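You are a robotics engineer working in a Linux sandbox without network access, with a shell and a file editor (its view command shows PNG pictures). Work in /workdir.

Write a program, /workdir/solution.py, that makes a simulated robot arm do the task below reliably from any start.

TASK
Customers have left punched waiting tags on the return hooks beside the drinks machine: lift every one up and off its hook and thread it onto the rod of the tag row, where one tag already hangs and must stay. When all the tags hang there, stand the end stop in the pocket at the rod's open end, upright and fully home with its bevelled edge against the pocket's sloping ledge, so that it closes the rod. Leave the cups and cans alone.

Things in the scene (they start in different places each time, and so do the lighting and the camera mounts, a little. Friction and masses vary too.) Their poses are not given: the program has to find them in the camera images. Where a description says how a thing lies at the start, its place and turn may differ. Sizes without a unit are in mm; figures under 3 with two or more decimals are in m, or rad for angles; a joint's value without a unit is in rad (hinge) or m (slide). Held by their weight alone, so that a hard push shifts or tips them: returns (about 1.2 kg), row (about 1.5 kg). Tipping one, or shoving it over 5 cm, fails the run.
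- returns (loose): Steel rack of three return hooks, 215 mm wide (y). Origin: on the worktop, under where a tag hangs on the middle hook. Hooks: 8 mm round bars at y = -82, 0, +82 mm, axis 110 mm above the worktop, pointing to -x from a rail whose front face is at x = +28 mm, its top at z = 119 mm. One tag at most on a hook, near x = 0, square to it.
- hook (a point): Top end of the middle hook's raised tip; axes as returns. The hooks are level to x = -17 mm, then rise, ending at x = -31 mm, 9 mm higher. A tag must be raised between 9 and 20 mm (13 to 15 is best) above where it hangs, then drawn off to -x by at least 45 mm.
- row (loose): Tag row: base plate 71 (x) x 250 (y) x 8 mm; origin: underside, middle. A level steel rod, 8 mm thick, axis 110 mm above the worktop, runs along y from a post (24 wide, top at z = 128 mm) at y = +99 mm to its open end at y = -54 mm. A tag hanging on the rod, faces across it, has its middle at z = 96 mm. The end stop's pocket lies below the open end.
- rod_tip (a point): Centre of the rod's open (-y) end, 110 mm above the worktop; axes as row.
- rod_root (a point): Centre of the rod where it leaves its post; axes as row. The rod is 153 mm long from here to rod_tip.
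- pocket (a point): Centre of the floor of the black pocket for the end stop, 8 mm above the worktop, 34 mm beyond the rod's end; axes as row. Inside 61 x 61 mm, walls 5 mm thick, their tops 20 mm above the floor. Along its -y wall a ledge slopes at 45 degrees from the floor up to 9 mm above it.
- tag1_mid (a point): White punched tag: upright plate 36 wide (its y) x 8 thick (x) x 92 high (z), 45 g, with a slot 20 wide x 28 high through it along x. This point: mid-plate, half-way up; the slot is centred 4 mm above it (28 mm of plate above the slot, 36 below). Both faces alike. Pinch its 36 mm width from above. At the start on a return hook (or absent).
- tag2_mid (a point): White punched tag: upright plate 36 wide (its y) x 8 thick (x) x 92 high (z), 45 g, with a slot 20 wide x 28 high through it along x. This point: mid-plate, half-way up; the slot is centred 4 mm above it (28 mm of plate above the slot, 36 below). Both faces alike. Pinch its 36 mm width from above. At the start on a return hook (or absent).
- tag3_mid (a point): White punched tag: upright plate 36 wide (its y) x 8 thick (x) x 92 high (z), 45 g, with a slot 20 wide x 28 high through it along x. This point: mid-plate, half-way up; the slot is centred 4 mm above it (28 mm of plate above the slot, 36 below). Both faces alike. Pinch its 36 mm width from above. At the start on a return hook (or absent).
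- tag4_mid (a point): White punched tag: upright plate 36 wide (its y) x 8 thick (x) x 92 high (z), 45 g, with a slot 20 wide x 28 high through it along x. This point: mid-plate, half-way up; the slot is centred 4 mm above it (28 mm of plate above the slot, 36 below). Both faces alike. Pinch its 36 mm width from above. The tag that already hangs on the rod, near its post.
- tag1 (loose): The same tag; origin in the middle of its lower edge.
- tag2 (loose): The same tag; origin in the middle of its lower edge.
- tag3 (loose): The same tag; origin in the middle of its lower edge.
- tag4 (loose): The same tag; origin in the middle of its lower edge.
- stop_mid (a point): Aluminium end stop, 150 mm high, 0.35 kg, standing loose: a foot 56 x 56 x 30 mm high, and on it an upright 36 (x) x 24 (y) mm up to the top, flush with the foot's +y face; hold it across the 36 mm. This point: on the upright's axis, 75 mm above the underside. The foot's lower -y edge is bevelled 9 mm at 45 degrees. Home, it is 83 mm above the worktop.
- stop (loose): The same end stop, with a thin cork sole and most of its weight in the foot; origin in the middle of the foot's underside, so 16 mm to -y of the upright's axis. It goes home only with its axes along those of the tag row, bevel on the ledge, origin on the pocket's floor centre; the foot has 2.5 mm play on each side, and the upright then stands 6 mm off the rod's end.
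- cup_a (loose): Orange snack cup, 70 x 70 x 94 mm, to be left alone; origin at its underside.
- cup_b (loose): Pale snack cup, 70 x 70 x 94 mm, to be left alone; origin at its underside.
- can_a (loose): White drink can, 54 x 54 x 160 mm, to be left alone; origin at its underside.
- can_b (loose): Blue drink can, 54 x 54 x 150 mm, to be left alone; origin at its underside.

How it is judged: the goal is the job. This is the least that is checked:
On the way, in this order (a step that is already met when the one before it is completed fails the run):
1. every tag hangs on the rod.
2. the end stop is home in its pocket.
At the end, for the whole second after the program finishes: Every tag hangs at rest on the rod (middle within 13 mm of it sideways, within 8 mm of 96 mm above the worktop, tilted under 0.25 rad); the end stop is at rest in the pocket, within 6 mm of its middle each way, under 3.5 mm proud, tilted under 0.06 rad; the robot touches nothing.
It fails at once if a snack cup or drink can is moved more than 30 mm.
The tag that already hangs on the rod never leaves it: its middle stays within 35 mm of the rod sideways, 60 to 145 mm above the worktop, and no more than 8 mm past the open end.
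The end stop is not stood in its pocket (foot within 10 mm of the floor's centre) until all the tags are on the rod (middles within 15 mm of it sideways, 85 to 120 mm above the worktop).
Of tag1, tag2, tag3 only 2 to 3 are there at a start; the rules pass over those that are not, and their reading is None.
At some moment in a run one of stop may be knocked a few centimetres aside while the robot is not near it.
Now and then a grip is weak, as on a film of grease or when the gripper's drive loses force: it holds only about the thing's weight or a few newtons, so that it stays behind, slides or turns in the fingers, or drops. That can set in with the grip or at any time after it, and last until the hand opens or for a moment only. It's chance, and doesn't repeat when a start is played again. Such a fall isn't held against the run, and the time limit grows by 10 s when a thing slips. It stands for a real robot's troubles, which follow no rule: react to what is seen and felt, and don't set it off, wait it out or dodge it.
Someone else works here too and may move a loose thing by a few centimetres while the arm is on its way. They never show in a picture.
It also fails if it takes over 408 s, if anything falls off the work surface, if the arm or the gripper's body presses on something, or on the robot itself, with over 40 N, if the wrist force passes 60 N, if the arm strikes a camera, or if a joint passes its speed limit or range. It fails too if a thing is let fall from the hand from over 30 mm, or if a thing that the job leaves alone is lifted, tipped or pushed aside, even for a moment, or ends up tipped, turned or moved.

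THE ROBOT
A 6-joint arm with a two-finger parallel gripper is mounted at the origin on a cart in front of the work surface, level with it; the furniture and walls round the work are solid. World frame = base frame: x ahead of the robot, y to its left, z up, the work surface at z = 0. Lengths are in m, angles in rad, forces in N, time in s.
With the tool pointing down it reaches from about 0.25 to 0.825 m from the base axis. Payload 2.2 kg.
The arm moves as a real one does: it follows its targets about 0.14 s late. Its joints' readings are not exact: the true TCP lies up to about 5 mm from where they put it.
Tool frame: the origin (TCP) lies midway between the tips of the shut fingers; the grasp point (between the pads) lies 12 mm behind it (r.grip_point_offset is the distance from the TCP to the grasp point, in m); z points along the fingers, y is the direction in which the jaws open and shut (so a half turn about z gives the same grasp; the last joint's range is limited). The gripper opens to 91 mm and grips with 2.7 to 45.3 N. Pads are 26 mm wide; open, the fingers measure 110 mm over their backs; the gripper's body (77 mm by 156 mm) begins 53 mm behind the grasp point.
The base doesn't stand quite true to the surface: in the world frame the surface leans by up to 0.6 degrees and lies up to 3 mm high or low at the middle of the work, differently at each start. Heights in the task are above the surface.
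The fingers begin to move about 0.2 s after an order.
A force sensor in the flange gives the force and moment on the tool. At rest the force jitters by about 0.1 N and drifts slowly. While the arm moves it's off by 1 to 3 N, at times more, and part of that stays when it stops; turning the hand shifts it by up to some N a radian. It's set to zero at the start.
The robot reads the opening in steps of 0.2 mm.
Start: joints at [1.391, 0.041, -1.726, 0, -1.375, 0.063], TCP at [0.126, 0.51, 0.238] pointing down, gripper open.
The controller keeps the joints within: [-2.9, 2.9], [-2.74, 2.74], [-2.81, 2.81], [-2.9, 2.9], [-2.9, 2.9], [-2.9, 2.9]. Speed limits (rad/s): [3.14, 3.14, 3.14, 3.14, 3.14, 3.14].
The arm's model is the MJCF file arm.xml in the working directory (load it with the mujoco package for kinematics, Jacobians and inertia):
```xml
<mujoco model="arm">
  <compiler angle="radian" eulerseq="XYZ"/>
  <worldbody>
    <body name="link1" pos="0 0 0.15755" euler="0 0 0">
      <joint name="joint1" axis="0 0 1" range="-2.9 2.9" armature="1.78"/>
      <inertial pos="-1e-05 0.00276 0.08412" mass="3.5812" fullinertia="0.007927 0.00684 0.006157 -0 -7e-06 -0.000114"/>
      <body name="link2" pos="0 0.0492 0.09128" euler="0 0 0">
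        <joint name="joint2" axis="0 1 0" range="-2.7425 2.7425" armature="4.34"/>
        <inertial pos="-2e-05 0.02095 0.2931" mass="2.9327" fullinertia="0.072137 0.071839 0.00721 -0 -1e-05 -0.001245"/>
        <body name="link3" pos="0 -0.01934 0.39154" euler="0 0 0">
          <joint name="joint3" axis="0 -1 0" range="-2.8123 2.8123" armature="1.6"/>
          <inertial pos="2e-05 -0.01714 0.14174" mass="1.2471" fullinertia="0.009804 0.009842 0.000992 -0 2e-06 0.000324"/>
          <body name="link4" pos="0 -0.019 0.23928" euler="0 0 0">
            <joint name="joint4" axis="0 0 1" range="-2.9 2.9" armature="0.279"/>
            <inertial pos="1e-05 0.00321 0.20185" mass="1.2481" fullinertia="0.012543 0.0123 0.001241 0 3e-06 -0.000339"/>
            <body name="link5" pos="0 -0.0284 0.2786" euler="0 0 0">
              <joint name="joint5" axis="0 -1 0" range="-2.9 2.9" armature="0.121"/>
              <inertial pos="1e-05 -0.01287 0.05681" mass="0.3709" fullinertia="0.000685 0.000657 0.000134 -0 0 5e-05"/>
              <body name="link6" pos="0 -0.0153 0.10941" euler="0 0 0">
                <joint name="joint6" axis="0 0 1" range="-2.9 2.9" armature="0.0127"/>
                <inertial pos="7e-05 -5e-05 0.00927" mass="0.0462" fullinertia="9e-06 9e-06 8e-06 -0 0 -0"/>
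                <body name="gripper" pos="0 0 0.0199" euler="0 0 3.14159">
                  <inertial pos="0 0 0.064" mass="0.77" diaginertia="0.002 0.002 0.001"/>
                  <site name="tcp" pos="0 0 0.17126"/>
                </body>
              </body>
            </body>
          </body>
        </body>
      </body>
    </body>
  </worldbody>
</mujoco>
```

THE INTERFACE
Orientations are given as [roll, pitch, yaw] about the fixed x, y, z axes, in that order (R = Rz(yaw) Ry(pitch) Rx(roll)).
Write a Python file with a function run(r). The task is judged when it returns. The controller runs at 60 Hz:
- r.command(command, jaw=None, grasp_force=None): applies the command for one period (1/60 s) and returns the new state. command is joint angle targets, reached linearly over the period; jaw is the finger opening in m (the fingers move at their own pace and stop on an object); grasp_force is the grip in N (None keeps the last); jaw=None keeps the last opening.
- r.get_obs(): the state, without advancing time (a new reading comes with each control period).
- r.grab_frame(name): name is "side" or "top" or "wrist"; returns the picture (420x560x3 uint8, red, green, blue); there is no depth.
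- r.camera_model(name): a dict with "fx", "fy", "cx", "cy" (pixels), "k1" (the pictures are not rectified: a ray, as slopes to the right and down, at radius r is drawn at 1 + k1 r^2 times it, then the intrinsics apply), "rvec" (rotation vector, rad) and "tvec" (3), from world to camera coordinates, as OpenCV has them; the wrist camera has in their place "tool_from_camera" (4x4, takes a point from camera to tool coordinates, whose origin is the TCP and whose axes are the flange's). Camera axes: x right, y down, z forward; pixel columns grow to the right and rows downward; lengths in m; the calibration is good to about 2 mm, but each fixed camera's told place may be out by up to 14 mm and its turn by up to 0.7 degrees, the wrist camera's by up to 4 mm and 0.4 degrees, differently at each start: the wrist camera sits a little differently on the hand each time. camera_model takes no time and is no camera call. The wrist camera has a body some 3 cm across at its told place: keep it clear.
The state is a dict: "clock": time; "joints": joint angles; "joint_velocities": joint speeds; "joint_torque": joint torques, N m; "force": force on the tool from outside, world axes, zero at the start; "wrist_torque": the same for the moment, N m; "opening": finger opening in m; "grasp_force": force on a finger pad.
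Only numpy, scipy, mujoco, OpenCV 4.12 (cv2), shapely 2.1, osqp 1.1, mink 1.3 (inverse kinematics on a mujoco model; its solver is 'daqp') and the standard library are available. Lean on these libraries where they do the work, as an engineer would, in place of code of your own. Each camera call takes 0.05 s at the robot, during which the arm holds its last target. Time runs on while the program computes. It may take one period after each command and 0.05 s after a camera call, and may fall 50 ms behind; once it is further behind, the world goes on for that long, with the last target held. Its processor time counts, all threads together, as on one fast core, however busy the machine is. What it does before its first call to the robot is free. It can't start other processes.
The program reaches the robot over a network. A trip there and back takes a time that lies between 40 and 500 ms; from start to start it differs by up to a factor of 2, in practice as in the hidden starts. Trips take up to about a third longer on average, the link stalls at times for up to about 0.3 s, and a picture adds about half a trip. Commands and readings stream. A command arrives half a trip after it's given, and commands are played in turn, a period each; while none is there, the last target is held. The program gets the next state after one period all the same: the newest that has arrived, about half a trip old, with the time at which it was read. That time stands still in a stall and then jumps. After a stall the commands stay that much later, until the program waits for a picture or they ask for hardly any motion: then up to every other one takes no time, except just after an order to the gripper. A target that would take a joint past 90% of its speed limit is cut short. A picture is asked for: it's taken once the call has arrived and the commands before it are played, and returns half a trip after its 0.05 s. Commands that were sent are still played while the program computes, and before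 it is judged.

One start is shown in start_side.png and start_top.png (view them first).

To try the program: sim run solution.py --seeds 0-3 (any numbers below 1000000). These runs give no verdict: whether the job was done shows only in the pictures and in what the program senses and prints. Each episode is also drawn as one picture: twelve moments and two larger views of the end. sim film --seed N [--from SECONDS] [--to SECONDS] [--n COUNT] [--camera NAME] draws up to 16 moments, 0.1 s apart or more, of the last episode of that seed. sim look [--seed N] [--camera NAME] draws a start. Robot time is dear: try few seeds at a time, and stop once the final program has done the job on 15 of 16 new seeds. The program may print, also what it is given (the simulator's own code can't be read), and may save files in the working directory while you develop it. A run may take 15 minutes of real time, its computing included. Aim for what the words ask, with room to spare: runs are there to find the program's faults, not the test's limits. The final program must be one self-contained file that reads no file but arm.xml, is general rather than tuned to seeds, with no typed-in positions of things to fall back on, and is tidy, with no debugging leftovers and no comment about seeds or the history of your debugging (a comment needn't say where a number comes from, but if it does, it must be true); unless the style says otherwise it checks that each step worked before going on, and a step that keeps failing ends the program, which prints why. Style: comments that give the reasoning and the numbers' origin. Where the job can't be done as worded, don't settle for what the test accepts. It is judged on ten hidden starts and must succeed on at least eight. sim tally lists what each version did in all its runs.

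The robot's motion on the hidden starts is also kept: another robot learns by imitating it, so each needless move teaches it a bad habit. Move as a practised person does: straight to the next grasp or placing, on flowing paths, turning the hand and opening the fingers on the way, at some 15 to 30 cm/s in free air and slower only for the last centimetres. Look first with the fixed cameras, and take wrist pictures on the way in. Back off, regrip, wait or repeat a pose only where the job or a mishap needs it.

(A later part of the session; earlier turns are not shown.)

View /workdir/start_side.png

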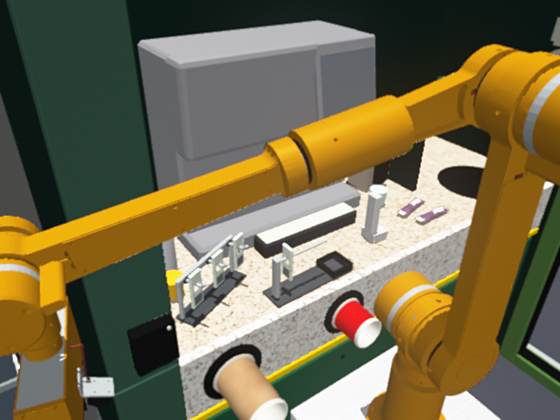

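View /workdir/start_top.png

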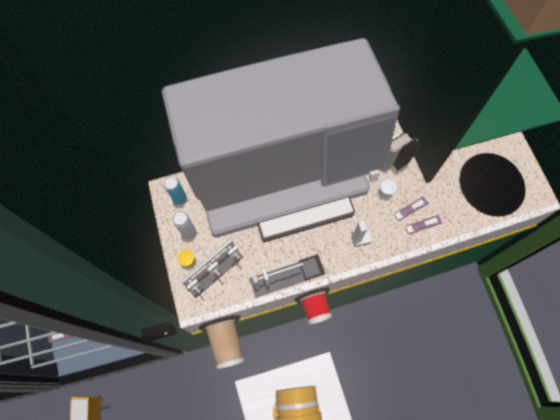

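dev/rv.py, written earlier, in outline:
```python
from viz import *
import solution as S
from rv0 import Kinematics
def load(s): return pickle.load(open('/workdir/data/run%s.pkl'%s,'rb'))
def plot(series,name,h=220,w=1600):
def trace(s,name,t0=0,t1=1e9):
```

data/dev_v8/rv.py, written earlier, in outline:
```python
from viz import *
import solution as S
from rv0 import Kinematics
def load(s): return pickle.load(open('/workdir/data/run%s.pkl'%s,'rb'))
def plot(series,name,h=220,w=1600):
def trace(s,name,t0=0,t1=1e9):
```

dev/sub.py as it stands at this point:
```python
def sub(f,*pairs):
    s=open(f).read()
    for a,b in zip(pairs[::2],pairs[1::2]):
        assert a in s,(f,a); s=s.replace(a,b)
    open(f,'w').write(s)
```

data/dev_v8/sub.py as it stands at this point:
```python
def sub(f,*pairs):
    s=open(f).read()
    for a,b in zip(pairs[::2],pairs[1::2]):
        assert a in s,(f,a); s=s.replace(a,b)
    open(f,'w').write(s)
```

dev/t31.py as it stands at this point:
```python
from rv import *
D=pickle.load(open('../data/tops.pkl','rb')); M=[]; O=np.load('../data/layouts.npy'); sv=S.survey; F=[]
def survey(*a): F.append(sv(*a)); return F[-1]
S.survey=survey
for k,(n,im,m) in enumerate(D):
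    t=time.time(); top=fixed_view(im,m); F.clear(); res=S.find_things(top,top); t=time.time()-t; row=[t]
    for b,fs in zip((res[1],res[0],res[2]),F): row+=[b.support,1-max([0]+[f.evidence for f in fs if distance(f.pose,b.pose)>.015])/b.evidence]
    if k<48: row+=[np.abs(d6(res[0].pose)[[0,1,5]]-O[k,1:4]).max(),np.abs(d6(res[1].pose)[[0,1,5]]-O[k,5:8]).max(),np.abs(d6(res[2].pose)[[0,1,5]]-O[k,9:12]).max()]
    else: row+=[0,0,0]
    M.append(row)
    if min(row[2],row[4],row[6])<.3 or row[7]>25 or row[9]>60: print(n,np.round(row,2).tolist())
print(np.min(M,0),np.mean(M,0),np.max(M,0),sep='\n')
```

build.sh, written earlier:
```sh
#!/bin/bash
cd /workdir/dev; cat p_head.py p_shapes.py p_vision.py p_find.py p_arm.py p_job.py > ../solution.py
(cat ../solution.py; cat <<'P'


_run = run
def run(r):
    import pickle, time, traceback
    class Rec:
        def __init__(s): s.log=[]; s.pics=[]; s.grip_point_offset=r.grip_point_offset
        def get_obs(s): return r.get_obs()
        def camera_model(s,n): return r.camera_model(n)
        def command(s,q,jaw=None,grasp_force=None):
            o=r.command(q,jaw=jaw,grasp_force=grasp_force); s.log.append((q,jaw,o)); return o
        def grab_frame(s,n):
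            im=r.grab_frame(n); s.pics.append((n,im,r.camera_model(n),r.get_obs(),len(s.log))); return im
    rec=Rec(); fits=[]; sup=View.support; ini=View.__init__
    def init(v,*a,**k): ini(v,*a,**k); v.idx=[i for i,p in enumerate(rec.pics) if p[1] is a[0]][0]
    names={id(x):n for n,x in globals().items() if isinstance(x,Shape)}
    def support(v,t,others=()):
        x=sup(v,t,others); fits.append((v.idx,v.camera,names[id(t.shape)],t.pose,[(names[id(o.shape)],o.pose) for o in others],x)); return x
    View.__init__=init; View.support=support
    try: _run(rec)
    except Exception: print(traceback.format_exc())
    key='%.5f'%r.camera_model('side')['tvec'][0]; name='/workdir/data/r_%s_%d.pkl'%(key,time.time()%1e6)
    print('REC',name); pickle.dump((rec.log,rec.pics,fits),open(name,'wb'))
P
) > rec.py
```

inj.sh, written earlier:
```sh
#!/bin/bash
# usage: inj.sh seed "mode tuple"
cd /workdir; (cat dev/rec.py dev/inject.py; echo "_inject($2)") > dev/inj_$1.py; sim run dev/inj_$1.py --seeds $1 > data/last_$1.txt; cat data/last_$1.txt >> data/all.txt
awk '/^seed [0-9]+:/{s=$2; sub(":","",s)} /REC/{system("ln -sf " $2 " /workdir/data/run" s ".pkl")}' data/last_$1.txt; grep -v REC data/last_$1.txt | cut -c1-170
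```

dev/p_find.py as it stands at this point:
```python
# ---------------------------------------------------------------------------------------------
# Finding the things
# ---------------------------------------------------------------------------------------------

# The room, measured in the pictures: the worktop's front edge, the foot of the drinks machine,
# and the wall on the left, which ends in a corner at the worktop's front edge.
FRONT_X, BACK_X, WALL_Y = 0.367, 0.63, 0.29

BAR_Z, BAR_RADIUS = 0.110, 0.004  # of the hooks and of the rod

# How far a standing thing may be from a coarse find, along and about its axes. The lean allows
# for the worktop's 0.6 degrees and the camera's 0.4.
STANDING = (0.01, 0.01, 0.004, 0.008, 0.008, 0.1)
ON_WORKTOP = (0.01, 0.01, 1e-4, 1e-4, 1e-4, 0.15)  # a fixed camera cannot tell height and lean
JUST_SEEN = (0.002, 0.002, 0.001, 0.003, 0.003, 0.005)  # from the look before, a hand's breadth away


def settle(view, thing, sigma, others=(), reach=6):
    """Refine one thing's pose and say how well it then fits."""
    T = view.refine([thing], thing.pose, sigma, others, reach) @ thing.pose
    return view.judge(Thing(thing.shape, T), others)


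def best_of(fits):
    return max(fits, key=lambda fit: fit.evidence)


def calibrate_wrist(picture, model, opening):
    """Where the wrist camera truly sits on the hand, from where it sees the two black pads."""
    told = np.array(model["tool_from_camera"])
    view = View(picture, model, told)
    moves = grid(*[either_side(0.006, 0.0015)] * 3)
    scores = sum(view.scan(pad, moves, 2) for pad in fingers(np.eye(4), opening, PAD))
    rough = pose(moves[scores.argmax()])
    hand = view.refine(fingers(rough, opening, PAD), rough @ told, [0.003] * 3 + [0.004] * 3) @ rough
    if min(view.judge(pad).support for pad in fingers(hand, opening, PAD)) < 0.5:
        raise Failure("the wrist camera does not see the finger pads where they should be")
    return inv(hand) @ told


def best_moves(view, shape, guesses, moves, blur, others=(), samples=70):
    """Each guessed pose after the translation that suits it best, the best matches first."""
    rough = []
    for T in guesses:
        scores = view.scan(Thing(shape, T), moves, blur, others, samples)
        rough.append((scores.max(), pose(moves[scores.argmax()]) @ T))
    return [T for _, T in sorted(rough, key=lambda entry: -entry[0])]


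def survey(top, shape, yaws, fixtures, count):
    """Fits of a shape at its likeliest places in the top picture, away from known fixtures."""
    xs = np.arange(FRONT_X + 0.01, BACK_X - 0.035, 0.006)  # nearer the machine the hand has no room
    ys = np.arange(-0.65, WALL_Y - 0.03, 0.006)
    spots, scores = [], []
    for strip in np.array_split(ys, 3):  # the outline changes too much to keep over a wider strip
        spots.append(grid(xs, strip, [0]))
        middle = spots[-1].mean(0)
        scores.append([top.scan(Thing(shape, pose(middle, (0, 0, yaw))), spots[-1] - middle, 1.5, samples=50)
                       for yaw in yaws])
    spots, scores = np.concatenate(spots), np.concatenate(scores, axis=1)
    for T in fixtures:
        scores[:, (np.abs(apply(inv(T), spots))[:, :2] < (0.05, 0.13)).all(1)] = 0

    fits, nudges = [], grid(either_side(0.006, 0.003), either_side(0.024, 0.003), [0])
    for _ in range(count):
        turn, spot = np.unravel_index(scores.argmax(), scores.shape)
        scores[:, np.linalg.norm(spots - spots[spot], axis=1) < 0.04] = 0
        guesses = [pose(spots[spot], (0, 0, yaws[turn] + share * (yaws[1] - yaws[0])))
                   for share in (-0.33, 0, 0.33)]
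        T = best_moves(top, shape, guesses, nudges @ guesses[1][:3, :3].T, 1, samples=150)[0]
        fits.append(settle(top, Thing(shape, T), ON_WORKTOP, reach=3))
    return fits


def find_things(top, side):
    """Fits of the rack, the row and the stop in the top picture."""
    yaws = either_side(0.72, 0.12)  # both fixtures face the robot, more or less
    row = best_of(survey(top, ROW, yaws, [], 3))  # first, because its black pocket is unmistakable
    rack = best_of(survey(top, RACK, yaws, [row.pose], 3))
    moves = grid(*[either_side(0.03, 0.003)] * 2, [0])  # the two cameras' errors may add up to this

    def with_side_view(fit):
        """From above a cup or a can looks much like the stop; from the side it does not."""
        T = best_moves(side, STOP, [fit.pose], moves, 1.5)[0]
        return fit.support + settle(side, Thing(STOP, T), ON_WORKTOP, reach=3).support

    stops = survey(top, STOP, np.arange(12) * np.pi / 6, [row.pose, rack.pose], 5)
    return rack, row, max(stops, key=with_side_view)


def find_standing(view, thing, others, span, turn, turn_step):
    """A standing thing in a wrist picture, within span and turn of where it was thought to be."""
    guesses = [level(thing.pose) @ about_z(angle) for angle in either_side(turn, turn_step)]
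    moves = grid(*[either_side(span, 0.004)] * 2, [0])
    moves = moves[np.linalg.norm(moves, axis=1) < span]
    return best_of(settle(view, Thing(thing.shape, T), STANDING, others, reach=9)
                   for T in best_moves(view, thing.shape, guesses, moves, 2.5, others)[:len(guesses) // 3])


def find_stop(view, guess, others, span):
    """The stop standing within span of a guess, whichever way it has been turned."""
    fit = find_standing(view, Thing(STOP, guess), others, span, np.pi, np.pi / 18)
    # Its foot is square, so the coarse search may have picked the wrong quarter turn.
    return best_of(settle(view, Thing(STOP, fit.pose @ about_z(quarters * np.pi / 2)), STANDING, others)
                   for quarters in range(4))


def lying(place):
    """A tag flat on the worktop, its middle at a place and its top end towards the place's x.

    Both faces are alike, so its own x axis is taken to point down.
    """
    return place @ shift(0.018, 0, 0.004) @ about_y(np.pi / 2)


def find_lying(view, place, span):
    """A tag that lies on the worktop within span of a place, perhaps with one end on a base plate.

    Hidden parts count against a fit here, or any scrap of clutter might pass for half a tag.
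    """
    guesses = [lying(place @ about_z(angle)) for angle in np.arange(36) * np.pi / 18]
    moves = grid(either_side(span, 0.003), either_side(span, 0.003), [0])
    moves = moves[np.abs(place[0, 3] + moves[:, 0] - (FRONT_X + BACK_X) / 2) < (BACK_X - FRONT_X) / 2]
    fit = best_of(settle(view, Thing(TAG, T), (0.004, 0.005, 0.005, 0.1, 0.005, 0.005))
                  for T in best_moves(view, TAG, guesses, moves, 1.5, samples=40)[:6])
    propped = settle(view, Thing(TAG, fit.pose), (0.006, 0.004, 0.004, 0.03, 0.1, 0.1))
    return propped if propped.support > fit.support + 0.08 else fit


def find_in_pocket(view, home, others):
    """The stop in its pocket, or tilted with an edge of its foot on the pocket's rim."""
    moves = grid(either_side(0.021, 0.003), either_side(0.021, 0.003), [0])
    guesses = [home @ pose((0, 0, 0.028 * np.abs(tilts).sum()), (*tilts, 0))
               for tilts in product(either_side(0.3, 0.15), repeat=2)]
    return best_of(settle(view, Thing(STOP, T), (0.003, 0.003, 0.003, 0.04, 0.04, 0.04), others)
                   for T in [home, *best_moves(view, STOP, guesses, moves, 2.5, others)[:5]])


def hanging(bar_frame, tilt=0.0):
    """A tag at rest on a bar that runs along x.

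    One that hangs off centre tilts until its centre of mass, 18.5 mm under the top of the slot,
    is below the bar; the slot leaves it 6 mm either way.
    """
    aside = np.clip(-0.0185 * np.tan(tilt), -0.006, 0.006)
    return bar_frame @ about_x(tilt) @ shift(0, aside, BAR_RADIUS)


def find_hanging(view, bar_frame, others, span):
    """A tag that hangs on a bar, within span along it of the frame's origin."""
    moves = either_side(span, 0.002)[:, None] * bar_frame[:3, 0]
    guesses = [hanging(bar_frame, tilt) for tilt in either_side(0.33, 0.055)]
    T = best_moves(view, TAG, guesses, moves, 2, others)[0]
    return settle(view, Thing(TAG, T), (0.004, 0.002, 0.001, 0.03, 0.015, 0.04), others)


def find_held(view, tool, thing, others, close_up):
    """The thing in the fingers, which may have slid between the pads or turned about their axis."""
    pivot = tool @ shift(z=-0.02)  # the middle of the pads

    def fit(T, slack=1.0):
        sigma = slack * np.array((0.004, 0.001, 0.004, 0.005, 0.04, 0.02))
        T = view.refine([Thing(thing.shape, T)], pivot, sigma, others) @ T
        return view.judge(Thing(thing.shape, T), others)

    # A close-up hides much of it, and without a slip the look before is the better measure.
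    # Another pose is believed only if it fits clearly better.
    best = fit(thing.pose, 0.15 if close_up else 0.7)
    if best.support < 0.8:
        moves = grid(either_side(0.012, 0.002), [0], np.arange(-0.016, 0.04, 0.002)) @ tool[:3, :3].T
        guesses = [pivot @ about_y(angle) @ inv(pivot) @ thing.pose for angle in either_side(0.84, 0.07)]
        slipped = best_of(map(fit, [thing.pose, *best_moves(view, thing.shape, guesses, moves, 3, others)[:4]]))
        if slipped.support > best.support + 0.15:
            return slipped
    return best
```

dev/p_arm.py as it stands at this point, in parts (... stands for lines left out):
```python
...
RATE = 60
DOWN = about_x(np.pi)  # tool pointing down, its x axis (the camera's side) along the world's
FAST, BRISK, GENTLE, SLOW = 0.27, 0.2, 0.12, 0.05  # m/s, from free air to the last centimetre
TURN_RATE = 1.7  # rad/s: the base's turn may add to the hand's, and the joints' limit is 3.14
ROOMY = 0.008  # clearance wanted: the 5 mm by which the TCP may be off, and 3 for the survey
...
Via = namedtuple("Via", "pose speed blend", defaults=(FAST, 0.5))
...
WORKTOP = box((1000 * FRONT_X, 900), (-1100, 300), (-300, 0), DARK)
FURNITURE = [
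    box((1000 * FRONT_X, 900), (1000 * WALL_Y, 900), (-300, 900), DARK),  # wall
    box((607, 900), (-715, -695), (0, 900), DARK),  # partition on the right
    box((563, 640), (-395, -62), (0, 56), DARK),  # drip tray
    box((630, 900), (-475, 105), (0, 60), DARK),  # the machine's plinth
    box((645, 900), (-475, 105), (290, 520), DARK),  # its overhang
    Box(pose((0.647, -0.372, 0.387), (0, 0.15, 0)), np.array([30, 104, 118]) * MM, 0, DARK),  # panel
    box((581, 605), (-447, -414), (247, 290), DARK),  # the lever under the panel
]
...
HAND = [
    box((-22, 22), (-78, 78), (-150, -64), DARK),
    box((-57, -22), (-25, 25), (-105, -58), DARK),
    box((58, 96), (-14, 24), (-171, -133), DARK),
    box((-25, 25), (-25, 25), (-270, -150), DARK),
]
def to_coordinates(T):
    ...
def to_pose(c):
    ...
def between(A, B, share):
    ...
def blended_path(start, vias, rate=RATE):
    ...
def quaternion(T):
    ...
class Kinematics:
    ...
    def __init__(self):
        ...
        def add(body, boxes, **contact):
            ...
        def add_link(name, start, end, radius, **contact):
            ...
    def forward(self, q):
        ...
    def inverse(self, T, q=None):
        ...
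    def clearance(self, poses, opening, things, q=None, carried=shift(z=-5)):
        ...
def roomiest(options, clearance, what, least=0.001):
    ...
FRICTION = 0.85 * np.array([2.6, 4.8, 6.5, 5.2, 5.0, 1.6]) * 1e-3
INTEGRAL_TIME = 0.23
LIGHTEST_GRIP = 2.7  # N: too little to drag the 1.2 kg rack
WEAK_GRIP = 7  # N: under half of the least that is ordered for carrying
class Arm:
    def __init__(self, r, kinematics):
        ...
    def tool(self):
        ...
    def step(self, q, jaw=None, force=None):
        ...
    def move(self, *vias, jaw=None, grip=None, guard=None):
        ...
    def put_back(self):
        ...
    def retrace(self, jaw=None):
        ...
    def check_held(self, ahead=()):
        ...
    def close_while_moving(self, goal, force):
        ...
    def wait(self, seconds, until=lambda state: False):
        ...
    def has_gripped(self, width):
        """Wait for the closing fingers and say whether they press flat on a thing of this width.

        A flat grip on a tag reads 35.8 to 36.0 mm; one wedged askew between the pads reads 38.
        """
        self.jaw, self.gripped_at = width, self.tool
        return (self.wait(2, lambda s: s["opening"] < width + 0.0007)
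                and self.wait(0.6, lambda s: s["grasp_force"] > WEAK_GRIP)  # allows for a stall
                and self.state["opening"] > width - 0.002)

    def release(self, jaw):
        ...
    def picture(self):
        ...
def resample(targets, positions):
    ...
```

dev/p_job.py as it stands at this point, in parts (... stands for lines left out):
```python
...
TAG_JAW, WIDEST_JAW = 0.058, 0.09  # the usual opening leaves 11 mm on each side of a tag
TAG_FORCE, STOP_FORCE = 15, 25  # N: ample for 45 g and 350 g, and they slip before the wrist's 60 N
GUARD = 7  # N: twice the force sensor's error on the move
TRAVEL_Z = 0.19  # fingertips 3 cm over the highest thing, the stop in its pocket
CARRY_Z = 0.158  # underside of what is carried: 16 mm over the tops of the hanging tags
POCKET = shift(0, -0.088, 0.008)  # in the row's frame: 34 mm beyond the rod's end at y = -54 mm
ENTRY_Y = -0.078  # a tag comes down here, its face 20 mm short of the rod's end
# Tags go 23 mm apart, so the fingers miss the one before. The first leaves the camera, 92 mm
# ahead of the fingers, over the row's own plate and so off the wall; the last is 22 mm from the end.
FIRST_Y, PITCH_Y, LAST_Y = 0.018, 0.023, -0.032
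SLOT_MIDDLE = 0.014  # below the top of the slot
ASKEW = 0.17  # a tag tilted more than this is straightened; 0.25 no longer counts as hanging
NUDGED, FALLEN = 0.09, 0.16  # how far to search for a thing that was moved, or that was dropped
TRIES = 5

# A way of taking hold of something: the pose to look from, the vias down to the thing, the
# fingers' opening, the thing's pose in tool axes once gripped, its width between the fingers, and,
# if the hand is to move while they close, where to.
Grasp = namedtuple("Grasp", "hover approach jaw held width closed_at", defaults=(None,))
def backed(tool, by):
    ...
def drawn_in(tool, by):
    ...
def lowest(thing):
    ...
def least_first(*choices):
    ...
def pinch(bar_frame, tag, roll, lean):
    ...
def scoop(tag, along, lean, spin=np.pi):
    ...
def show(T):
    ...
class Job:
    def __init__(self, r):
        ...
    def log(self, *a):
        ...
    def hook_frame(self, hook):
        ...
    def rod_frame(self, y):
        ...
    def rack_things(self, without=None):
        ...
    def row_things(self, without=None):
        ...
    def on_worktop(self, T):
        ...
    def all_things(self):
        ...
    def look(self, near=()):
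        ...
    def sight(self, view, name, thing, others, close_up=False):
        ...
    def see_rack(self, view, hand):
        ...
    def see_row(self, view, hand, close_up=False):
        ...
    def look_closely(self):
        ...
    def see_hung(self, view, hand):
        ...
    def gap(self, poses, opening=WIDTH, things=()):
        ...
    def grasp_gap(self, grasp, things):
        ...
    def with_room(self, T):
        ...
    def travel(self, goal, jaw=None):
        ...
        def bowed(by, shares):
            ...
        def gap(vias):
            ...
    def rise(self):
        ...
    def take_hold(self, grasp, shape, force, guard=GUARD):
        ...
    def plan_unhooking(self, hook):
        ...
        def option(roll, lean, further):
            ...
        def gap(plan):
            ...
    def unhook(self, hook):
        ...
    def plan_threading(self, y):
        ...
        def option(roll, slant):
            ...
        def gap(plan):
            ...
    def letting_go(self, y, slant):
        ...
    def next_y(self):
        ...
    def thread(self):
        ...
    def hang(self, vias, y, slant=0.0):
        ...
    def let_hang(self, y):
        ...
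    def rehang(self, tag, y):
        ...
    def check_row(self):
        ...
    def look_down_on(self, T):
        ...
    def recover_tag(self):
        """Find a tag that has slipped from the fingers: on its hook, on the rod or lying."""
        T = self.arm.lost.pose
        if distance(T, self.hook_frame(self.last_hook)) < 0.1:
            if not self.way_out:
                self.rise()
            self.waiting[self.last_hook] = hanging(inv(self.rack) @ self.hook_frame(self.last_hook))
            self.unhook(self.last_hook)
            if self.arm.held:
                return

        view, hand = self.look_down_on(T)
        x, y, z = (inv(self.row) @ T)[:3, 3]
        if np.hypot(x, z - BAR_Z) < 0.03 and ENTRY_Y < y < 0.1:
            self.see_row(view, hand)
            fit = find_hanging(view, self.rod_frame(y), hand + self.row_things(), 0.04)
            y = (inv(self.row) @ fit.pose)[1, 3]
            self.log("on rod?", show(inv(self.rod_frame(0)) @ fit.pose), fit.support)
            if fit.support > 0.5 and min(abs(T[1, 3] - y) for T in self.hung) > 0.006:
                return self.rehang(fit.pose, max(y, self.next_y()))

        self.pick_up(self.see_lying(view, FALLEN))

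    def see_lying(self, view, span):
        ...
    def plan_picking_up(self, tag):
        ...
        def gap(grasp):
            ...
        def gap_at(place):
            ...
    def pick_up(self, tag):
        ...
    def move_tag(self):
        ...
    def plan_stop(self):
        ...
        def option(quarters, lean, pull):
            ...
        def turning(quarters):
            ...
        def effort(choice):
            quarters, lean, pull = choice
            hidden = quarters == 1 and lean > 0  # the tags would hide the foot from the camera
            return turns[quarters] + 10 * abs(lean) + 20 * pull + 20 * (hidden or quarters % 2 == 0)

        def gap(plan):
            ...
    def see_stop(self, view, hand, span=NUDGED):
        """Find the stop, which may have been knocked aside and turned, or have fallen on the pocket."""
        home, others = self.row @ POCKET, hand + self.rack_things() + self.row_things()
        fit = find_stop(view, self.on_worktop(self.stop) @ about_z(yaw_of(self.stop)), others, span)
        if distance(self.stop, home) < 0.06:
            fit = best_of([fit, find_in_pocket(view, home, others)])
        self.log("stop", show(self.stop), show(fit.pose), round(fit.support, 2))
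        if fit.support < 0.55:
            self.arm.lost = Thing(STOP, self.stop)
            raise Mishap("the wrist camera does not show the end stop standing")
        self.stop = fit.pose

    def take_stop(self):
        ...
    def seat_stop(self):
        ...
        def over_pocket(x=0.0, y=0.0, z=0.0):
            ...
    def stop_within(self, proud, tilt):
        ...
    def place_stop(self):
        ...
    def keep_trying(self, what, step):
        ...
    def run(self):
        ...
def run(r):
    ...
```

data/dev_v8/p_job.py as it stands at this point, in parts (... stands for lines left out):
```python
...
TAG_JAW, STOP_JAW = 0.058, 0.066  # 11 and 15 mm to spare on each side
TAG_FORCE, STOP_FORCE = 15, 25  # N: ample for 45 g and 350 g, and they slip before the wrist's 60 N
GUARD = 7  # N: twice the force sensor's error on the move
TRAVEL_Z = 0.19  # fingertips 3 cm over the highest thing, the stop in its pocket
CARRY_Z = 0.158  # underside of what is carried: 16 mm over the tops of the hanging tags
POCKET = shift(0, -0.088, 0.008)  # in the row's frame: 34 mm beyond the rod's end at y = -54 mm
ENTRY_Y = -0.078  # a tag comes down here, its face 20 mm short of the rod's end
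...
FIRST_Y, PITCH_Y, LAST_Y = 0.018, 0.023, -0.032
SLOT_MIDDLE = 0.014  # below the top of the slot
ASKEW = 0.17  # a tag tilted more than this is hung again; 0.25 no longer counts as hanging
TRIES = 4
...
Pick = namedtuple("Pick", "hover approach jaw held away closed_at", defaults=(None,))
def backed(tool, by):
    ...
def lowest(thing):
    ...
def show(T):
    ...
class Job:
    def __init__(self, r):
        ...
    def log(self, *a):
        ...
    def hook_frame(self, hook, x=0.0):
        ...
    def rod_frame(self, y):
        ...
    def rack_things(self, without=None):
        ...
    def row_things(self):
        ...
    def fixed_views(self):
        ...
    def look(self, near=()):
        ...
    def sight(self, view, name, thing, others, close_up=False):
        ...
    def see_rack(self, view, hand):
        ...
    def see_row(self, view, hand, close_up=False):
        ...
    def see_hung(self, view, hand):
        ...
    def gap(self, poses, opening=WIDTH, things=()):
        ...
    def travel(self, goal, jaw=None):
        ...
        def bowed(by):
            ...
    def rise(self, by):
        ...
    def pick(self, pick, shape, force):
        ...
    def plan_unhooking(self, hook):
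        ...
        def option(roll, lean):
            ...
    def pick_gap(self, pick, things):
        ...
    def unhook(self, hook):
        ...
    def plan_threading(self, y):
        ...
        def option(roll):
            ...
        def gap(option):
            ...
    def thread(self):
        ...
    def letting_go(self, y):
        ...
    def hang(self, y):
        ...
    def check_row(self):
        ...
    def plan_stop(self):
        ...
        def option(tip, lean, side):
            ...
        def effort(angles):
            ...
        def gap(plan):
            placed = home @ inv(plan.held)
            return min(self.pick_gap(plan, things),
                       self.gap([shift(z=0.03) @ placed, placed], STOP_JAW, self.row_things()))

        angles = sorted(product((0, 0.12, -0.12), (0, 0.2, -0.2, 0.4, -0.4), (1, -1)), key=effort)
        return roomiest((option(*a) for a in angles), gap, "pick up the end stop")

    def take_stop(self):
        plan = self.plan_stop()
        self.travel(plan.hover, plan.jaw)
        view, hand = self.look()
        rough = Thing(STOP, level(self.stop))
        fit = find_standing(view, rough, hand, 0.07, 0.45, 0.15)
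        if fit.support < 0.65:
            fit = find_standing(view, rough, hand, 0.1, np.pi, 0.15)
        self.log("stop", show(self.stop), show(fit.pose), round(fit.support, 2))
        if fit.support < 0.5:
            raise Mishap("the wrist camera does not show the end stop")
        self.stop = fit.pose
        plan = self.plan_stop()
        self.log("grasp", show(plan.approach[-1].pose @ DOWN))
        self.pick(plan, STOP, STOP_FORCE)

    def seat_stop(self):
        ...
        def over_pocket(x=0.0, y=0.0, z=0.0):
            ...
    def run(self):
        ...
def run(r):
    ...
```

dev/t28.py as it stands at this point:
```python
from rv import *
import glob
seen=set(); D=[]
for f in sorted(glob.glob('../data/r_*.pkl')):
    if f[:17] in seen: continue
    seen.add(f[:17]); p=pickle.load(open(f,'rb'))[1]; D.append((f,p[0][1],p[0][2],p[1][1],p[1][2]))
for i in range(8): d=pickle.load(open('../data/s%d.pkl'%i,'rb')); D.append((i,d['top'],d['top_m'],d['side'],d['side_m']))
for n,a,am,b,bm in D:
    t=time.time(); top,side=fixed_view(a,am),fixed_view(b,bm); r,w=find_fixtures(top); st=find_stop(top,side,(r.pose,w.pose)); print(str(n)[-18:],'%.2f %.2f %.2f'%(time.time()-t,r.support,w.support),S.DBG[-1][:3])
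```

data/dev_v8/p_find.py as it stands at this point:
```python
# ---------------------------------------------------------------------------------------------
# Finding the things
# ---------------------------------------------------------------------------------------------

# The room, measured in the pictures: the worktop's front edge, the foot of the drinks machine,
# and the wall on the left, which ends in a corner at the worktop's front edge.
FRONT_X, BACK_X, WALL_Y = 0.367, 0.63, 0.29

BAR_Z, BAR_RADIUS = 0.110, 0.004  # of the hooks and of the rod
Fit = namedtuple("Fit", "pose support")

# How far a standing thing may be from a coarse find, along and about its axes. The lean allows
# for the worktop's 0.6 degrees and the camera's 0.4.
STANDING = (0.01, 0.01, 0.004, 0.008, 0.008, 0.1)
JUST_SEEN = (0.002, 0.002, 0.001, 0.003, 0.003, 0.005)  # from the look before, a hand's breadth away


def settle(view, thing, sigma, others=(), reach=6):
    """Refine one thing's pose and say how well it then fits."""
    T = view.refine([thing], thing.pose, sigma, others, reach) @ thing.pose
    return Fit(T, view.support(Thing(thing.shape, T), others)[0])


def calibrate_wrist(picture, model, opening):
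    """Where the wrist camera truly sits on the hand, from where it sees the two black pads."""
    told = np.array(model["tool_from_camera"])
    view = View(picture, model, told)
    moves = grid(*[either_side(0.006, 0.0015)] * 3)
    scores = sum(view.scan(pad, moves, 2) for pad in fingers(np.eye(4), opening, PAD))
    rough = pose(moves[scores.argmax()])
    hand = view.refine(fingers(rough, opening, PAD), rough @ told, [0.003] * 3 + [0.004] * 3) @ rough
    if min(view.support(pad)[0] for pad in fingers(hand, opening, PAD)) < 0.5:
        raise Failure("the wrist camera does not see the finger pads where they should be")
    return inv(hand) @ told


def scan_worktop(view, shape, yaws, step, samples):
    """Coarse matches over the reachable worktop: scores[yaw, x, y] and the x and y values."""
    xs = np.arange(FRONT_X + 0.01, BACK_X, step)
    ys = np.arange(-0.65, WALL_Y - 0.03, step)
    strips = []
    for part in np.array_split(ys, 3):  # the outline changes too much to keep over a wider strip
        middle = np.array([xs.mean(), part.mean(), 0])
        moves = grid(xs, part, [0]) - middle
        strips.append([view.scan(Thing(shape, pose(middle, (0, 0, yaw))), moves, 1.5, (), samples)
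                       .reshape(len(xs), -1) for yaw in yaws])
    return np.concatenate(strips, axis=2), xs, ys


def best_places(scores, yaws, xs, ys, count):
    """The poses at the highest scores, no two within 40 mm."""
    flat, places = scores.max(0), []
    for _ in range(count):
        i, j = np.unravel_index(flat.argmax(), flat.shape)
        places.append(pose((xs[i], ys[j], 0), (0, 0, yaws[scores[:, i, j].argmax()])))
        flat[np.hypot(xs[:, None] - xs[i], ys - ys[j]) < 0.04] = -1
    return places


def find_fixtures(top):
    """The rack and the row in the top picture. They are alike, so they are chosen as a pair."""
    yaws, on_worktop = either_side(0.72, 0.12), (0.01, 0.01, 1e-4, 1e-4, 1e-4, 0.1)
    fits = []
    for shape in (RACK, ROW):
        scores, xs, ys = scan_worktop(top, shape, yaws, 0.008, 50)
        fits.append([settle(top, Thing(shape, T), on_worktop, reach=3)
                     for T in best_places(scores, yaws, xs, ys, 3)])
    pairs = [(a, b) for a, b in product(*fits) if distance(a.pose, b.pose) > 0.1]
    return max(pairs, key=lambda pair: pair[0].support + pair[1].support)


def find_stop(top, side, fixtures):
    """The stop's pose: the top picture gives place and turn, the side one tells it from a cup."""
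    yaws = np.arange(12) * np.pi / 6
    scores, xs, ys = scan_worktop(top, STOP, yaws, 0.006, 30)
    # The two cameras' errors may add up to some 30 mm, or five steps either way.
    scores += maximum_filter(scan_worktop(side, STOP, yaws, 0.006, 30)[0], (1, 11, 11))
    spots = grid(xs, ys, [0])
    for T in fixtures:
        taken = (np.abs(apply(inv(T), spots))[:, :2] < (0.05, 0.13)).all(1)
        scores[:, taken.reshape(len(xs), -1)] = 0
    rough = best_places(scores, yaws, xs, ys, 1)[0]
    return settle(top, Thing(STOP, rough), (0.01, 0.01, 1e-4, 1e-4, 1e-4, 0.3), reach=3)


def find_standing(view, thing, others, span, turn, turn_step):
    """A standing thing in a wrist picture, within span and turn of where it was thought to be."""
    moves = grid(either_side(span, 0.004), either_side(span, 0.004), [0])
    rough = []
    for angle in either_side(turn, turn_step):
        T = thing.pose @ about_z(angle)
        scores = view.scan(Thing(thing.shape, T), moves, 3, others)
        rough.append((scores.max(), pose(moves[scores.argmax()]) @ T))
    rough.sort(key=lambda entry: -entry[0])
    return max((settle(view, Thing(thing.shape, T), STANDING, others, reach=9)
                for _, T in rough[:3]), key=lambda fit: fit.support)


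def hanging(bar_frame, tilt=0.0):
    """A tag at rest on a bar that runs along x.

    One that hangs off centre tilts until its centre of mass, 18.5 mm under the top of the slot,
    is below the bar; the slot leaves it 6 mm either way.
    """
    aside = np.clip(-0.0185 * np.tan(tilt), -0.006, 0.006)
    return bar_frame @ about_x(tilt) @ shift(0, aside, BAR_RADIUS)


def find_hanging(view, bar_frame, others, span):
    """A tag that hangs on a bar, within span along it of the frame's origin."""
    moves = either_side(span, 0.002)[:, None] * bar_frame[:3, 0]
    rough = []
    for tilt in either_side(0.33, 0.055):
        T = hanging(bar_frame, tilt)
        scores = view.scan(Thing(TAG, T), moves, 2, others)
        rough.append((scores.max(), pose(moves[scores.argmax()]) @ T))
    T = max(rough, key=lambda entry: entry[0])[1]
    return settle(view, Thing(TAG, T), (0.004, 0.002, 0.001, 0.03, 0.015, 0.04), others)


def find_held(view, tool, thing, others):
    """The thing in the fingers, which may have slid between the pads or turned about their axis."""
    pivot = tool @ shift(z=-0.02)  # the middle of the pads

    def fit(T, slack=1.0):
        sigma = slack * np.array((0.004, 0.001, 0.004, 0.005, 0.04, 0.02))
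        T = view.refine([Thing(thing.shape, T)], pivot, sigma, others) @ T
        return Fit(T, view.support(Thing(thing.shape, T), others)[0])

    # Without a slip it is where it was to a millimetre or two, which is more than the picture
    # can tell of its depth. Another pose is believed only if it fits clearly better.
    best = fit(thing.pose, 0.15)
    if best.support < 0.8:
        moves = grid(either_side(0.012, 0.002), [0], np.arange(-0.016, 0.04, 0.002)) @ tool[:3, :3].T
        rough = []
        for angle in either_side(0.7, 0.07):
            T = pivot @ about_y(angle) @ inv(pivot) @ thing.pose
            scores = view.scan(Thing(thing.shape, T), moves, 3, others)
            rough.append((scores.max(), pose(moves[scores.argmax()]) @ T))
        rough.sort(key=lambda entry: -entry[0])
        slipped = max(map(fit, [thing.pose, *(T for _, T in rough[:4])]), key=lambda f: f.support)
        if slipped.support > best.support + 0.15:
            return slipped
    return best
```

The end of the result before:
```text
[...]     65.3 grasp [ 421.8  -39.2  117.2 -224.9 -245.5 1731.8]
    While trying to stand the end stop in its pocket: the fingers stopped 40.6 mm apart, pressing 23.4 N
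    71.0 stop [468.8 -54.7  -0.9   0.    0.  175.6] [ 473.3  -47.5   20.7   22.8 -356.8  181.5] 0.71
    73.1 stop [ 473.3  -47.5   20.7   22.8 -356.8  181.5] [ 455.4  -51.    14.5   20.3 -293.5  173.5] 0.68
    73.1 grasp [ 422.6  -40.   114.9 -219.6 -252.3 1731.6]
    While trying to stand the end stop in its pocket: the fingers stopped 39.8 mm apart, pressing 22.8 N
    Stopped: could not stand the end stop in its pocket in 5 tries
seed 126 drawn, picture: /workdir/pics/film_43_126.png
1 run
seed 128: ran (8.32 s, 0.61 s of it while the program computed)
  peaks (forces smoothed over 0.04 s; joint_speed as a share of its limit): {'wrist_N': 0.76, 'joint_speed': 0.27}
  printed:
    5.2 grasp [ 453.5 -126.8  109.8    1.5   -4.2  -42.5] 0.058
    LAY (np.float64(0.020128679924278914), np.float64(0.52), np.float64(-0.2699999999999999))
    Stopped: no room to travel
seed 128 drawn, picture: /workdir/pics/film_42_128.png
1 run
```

```bash
cd /workdir/dev; python3 -c "
from rv import *
def one(s,idx):
    log,pics,fits=load(s); out=[]
    for i in idx:
        fs=[f for f in fits if f[0]==i and f[2]=='STOP']; p=pics[i]; f=max(fs,key=lambda f:f[5][1]); print(i,p[3]['clock'],f[5]); out.append(draw(p[1],View(p[1],p[2],f[1],350),[Thing(STOP,f[3])],1.3))
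    return np.hstack(out)
def idx(s,t): return [i for i,p in enumerate(load(s)[1]) if p[3]['clock']>t][:3]
save('../pics/a.png',np.vstack([one(125,idx(125,43)),one(126,idx(126,47))]))
"; grep upsets ../data/last_126.txt
```

View /workdir/pics/a.png

```text
13 43.6417 (np.float64(0.560432459331068), np.float64(8.16213050410213))
14 45.8833 (np.float64(0.48157006861757623), np.float64(2.2998538789916565))
15 47.3833 (np.float64(0.6176751755999579), np.float64(6.760508808524113))
15 47.1083 (np.float64(0.706166157715337), np.float64(16.40253609249294))
16 49.675 (np.float64(0.6784992090363343), np.float64(8.936375693259606))
17 55.4583 (np.float64(0.7088840100952075), np.float64(13.715207295603175))
  peaks (forces smoothed over 0.04 s; joint_speed as a share of its limit): {'wrist_N': 6.65, 'joint_speed': 0.56}; upsets: ['stop was moved 18 mm at 6.1 s', 'stop knocked at 11.9 s']
```

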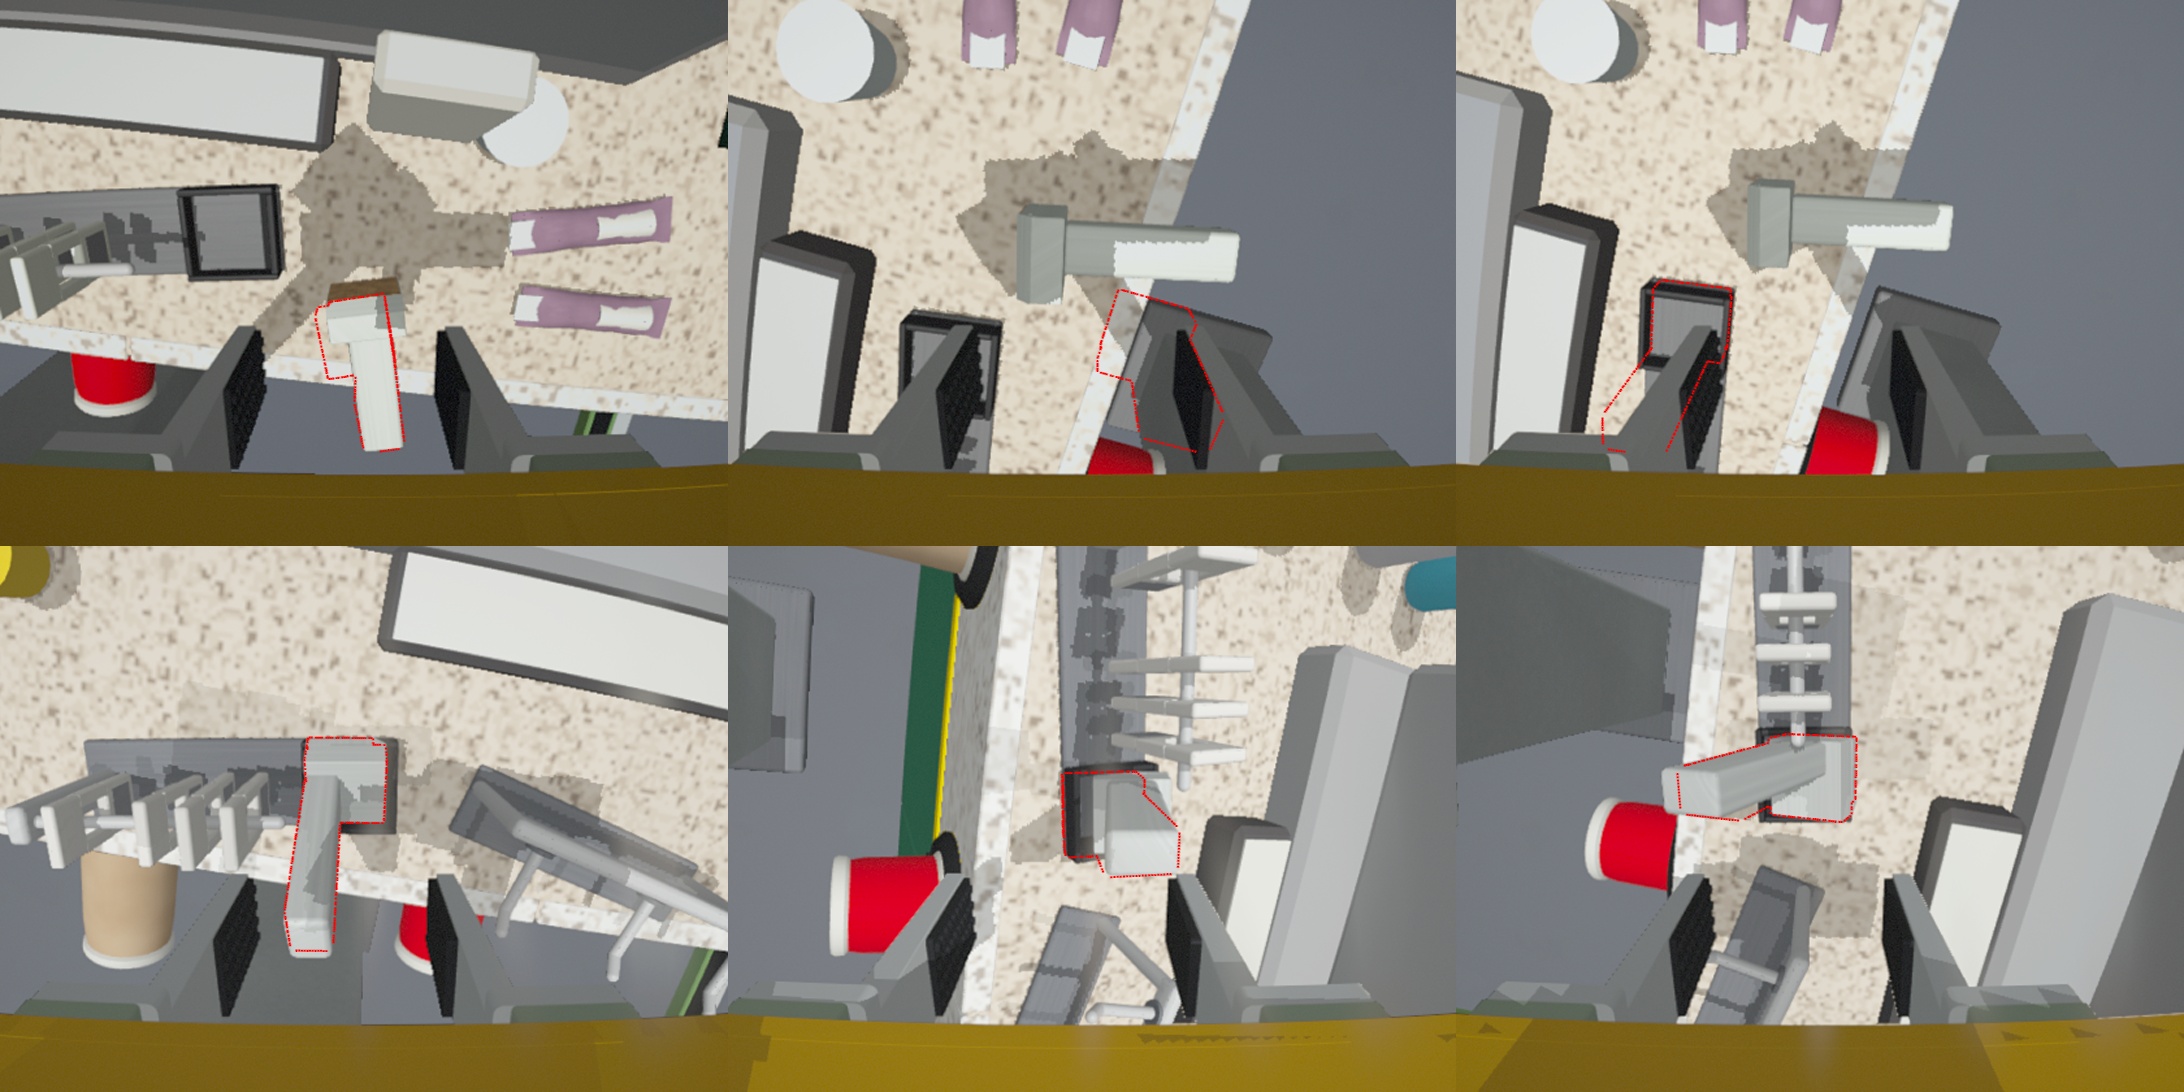

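```bash
cd /workdir/dev; python3 - <<'E'
from sub import sub
sub('p_find.py','product(either_side(0.3, 0.15), repeat=2)','product(either_side(0.45, 0.15), repeat=2)','(0.003, 0.003, 0.003, 0.04, 0.04, 0.04), others)\n                   for T in [home','(0.004, 0.004, 0.004, 0.07, 0.07, 0.04), others)\n                   for T in [home')
sub('p_arm.py','''        self.jaw, self.gripped_at = width, self.tool
        return (self.wait(2, lambda s: s["opening"] < width + 0.0007)
                and self.wait(0.6, lambda s: s["grasp_force"] > WEAK_GRIP)  # allows for a stall
                and self.state["opening"] > width - 0.002)
''','''        def signs(state):
            return state["opening"] < width + 0.0007, state["grasp_force"] > WEAK_GRIP

        self.jaw, self.gripped_at = width, self.tool
        self.wait(2, lambda state: any(signs(state)))
        # The other sign follows within 0.2 s, or 0.5 s if the link stalls.
        return self.wait(0.6, lambda state: all(signs(state))) and self.state["opening"] > width - 0.002
''')
sub('p_job.py','''            return turns[quarters] + 10 * abs(lean) + 20 * pull + 20 * (hidden or quarters % 2 == 0)
''','''            slope = abs(self.stop[2, 1 - quarters % 2])  # of the jaws' axis, if the stop stands tilted
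            return turns[quarters] + 10 * abs(lean) + 20 * (pull + (hidden or quarters % 2 == 0)) + 150 * slope
''','''        if fit.support < 0.55:
''','''        if fit.support < 0.6 or fit.evidence < 10:  # true sightings gave 0.71 and 13 at the least
''','show(fit.pose), round(fit.support, 2))\n        if fit.support < 0.6','show(fit.pose), round(fit.support, 2), round(fit.evidence, 1))\n        if fit.support < 0.6',
'''    def take_stop(self):
        grasp, _ = self.plan_stop()
        self.travel(grasp.hover, grasp.jaw)
        self.see_stop(*self.look())
        grasp, up = self.plan_stop()
''','''    def take_stop(self):
        grasp, up = self.plan_stop()
        self.travel(grasp.hover, grasp.jaw)
        if not self.arm.lost:  # otherwise it has just been looked for, and found
            self.see_stop(*self.look())
            grasp, up = self.plan_stop()
''','''                return self.rehang(fit.pose, max(y, self.next_y()))
''','''                if fit.pose[2, 2] < np.cos(ASKEW) or y < self.next_y() - 0.005:
                    return self.rehang(fit.pose, max(y, self.next_y()))
                self.hung.append(inv(self.row) @ fit.pose)
                self.arm.lost = None
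                return
''','NUDGED, FALLEN = 0.09, 0.16','NUDGED, FALLEN = 0.1, 0.16')
E
./build.sh; cat > t35.py <<'E'
from rv import *
import glob,os
for f in sorted(glob.glob('../data/r_*.pkl'),key=os.path.getmtime)[12:]:
    log,pics,fits=pickle.load(open(f,'rb')); out=[]
    for i in sorted({x[0] for x in fits if x[2]=='STOP' and pics[x[0]][0]=='wrist' and pics[x[0]][3]['grasp_force']<1}):
        x=max([y for y in fits if y[0]==i and y[2]=='STOP'],key=lambda y:y[5][1] if isinstance(y[5][1],float) else y[5][0]); p=pics[i]; v=View(p[1],p[2],x[1],350); o=[Thing(getattr(S,a),b) for a,b in x[4]]; j=v.judge(Thing(STOP,x[3]),o); out.append('%.2f/%.0f'%(j.support,j.evidence))
    print(f[10:17],out)
E
python3 t35.py; ./inj.sh 126 "('stop',1.,(.006,-.003,.03))" | tail -16
```

```text
0.24421 ['0.98/21', '0.95/22']
0.22936 ['0.94/18', '0.81/18']
0.22573 ['0.90/22', '0.91/24']
0.21658 ['0.96/22', '0.90/21']
0.23733 []
0.23704 ['0.97/25', '0.87/20']
0.24609 []
0.22802 []
0.24032 []
0.24609 []
0.22122 []
0.22802 []
0.24609 ['0.79/15', '0.90/19']
0.21964 []
0.22122 ['0.99/23', '0.56/8', '0.48/2', '0.62/7', '0.88/15', '0.61/5', '0.90/15', '0.77/9', '0.88/15']
0.21319 ['0.84/13', '0.71/16', '0.68/9', '0.71/14', '0.65/7', '0.71/14', '0.64/6', '0.71/13', '0.68/9']
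    33.2   rod in tag [-0.8  1.8 -5.5  0.3  0.2 -2. ] slant 0
    33.2   error -1.6246256554877854 1.362674429278325
    35.5 row [449.7  35.    1.    0.8  -9.  176.1] 0.85
    35.5   hung 0 [70.2  0.   0.  -2.5  3.   2.5] 0.57
    35.5   hung 1 [18.5 -1.   0.1 47.4  2.1  6.3] 0.62
    35.5   hung 2 [ -4.5   0.3   0.2 -12.8  -0.4  -7.5] 0.73
    35.5   hung 3 [-28.1  -0.2   0.4   2.1  -3.2  -2.1] 0.82
    38.4 stop [  432.1  -452.      4.4    -0.     -0.  -1547. ] [  413.1  -383.      1.9    -6.1   -16.2 -1794.9] 0.84 12.8
    38.4 grasp [  428.2  -385.    116.1    -6.1   -16.2 -1794.9]
    44.3   held [ -0.5  -1.1   0.   -7.2 -15.4   4.9] 0.82 24.9 0.024 [-0.8 -1.3 -3.5]
    44.3 row [449.3  34.3   0.6  -9.2  -8.  176.5] 0.81
    While trying to stand the end stop in its pocket: stop let go
    47.2 stop [470.9 -53.9   0.6   0.    0.  176.6] [  471.6  -155.7    -5.2    -9.2     4.4 -1950. ] 0.84 14.4
    Stopped: no room to pick up the end stop
seed 126 drawn, picture: /workdir/pics/film_45_126.png
1 run
```

```bash
cd /workdir/dev; python3 - <<'E'
from sub import sub
sub('p_find.py','''def survey(top,''','''def off_plates(spots, things):
    """Which spots are 20 mm clear of the base plates of any rack or row among the things."""
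    free = np.ones(len(spots), bool)
    for shape, T in things:
        if shape in (RACK, ROW):
            plate = shape.boxes[0]
            free &= (np.abs(apply(inv(T @ plate.frame), spots)) > plate.half + 0.02)[:, :2].any(1)
    return free


def survey(top,''','''    for T in fixtures:
        scores[:, (np.abs(apply(inv(T), spots))[:, :2] < (0.05, 0.13)).all(1)] = 0
''','''    scores *= off_plates(spots, fixtures)
''','[row.pose], 3','[Thing(ROW, row.pose)], 3','[row.pose, rack.pose], 5','[Thing(ROW, row.pose), Thing(RACK, rack.pose)], 5',
'moves[np.linalg.norm(moves, axis=1) < span]','moves[(np.linalg.norm(moves, axis=1) < span) & off_plates(moves + thing.pose[:3, 3], others)]')
E
./build.sh; python3 -c "
from rv import *
log,pics,fits=load(126); p=pics[-1]; i=len(pics)-1; fs=[f for f in fits if f[0]==i]; v=View(p[1],p[2],fs[0][1],350); o=[Thing(getattr(S,a),b) for a,b in fs[0][4]]
row=[t for t in o if t.shape is S.ROW][0].pose
a=find_stop(v,pose((.4709,-.0539,.0006),(0,0,.1766)),o,.16); b=find_in_pocket(v,row@POCKET,o); print(show(a.pose),a[1:],show(inv(row@POCKET)@b.pose),b[1:])
save('../pics/a.png',draw(p[1],v,[Thing(STOP,a.pose),Thing(STOP,b.pose)],2))
"; python3 t31.py
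```

View /workdir/pics/a.png

```text
[ 604.2  -93.2   -2.7   -5.7   -3.3 1577.9] (np.float64(0.7566354537337466), np.float64(8.517012735311225)) [  7.    7.6  13.7 265.5 161.4 -31.4] (np.float64(0.6382470493900619), np.float64(8.792124143880859))
[0.35 0.62 0.52 0.56 0.4  0.73 0.37 0.   0.   0.  ]
[ 0.4   0.73  0.79  0.7   0.64  0.88  0.79  2.12  0.23 11.01]
[ 0.51  0.78  1.    0.83  1.    0.95  0.97 16.65  1.26 46.68]
```

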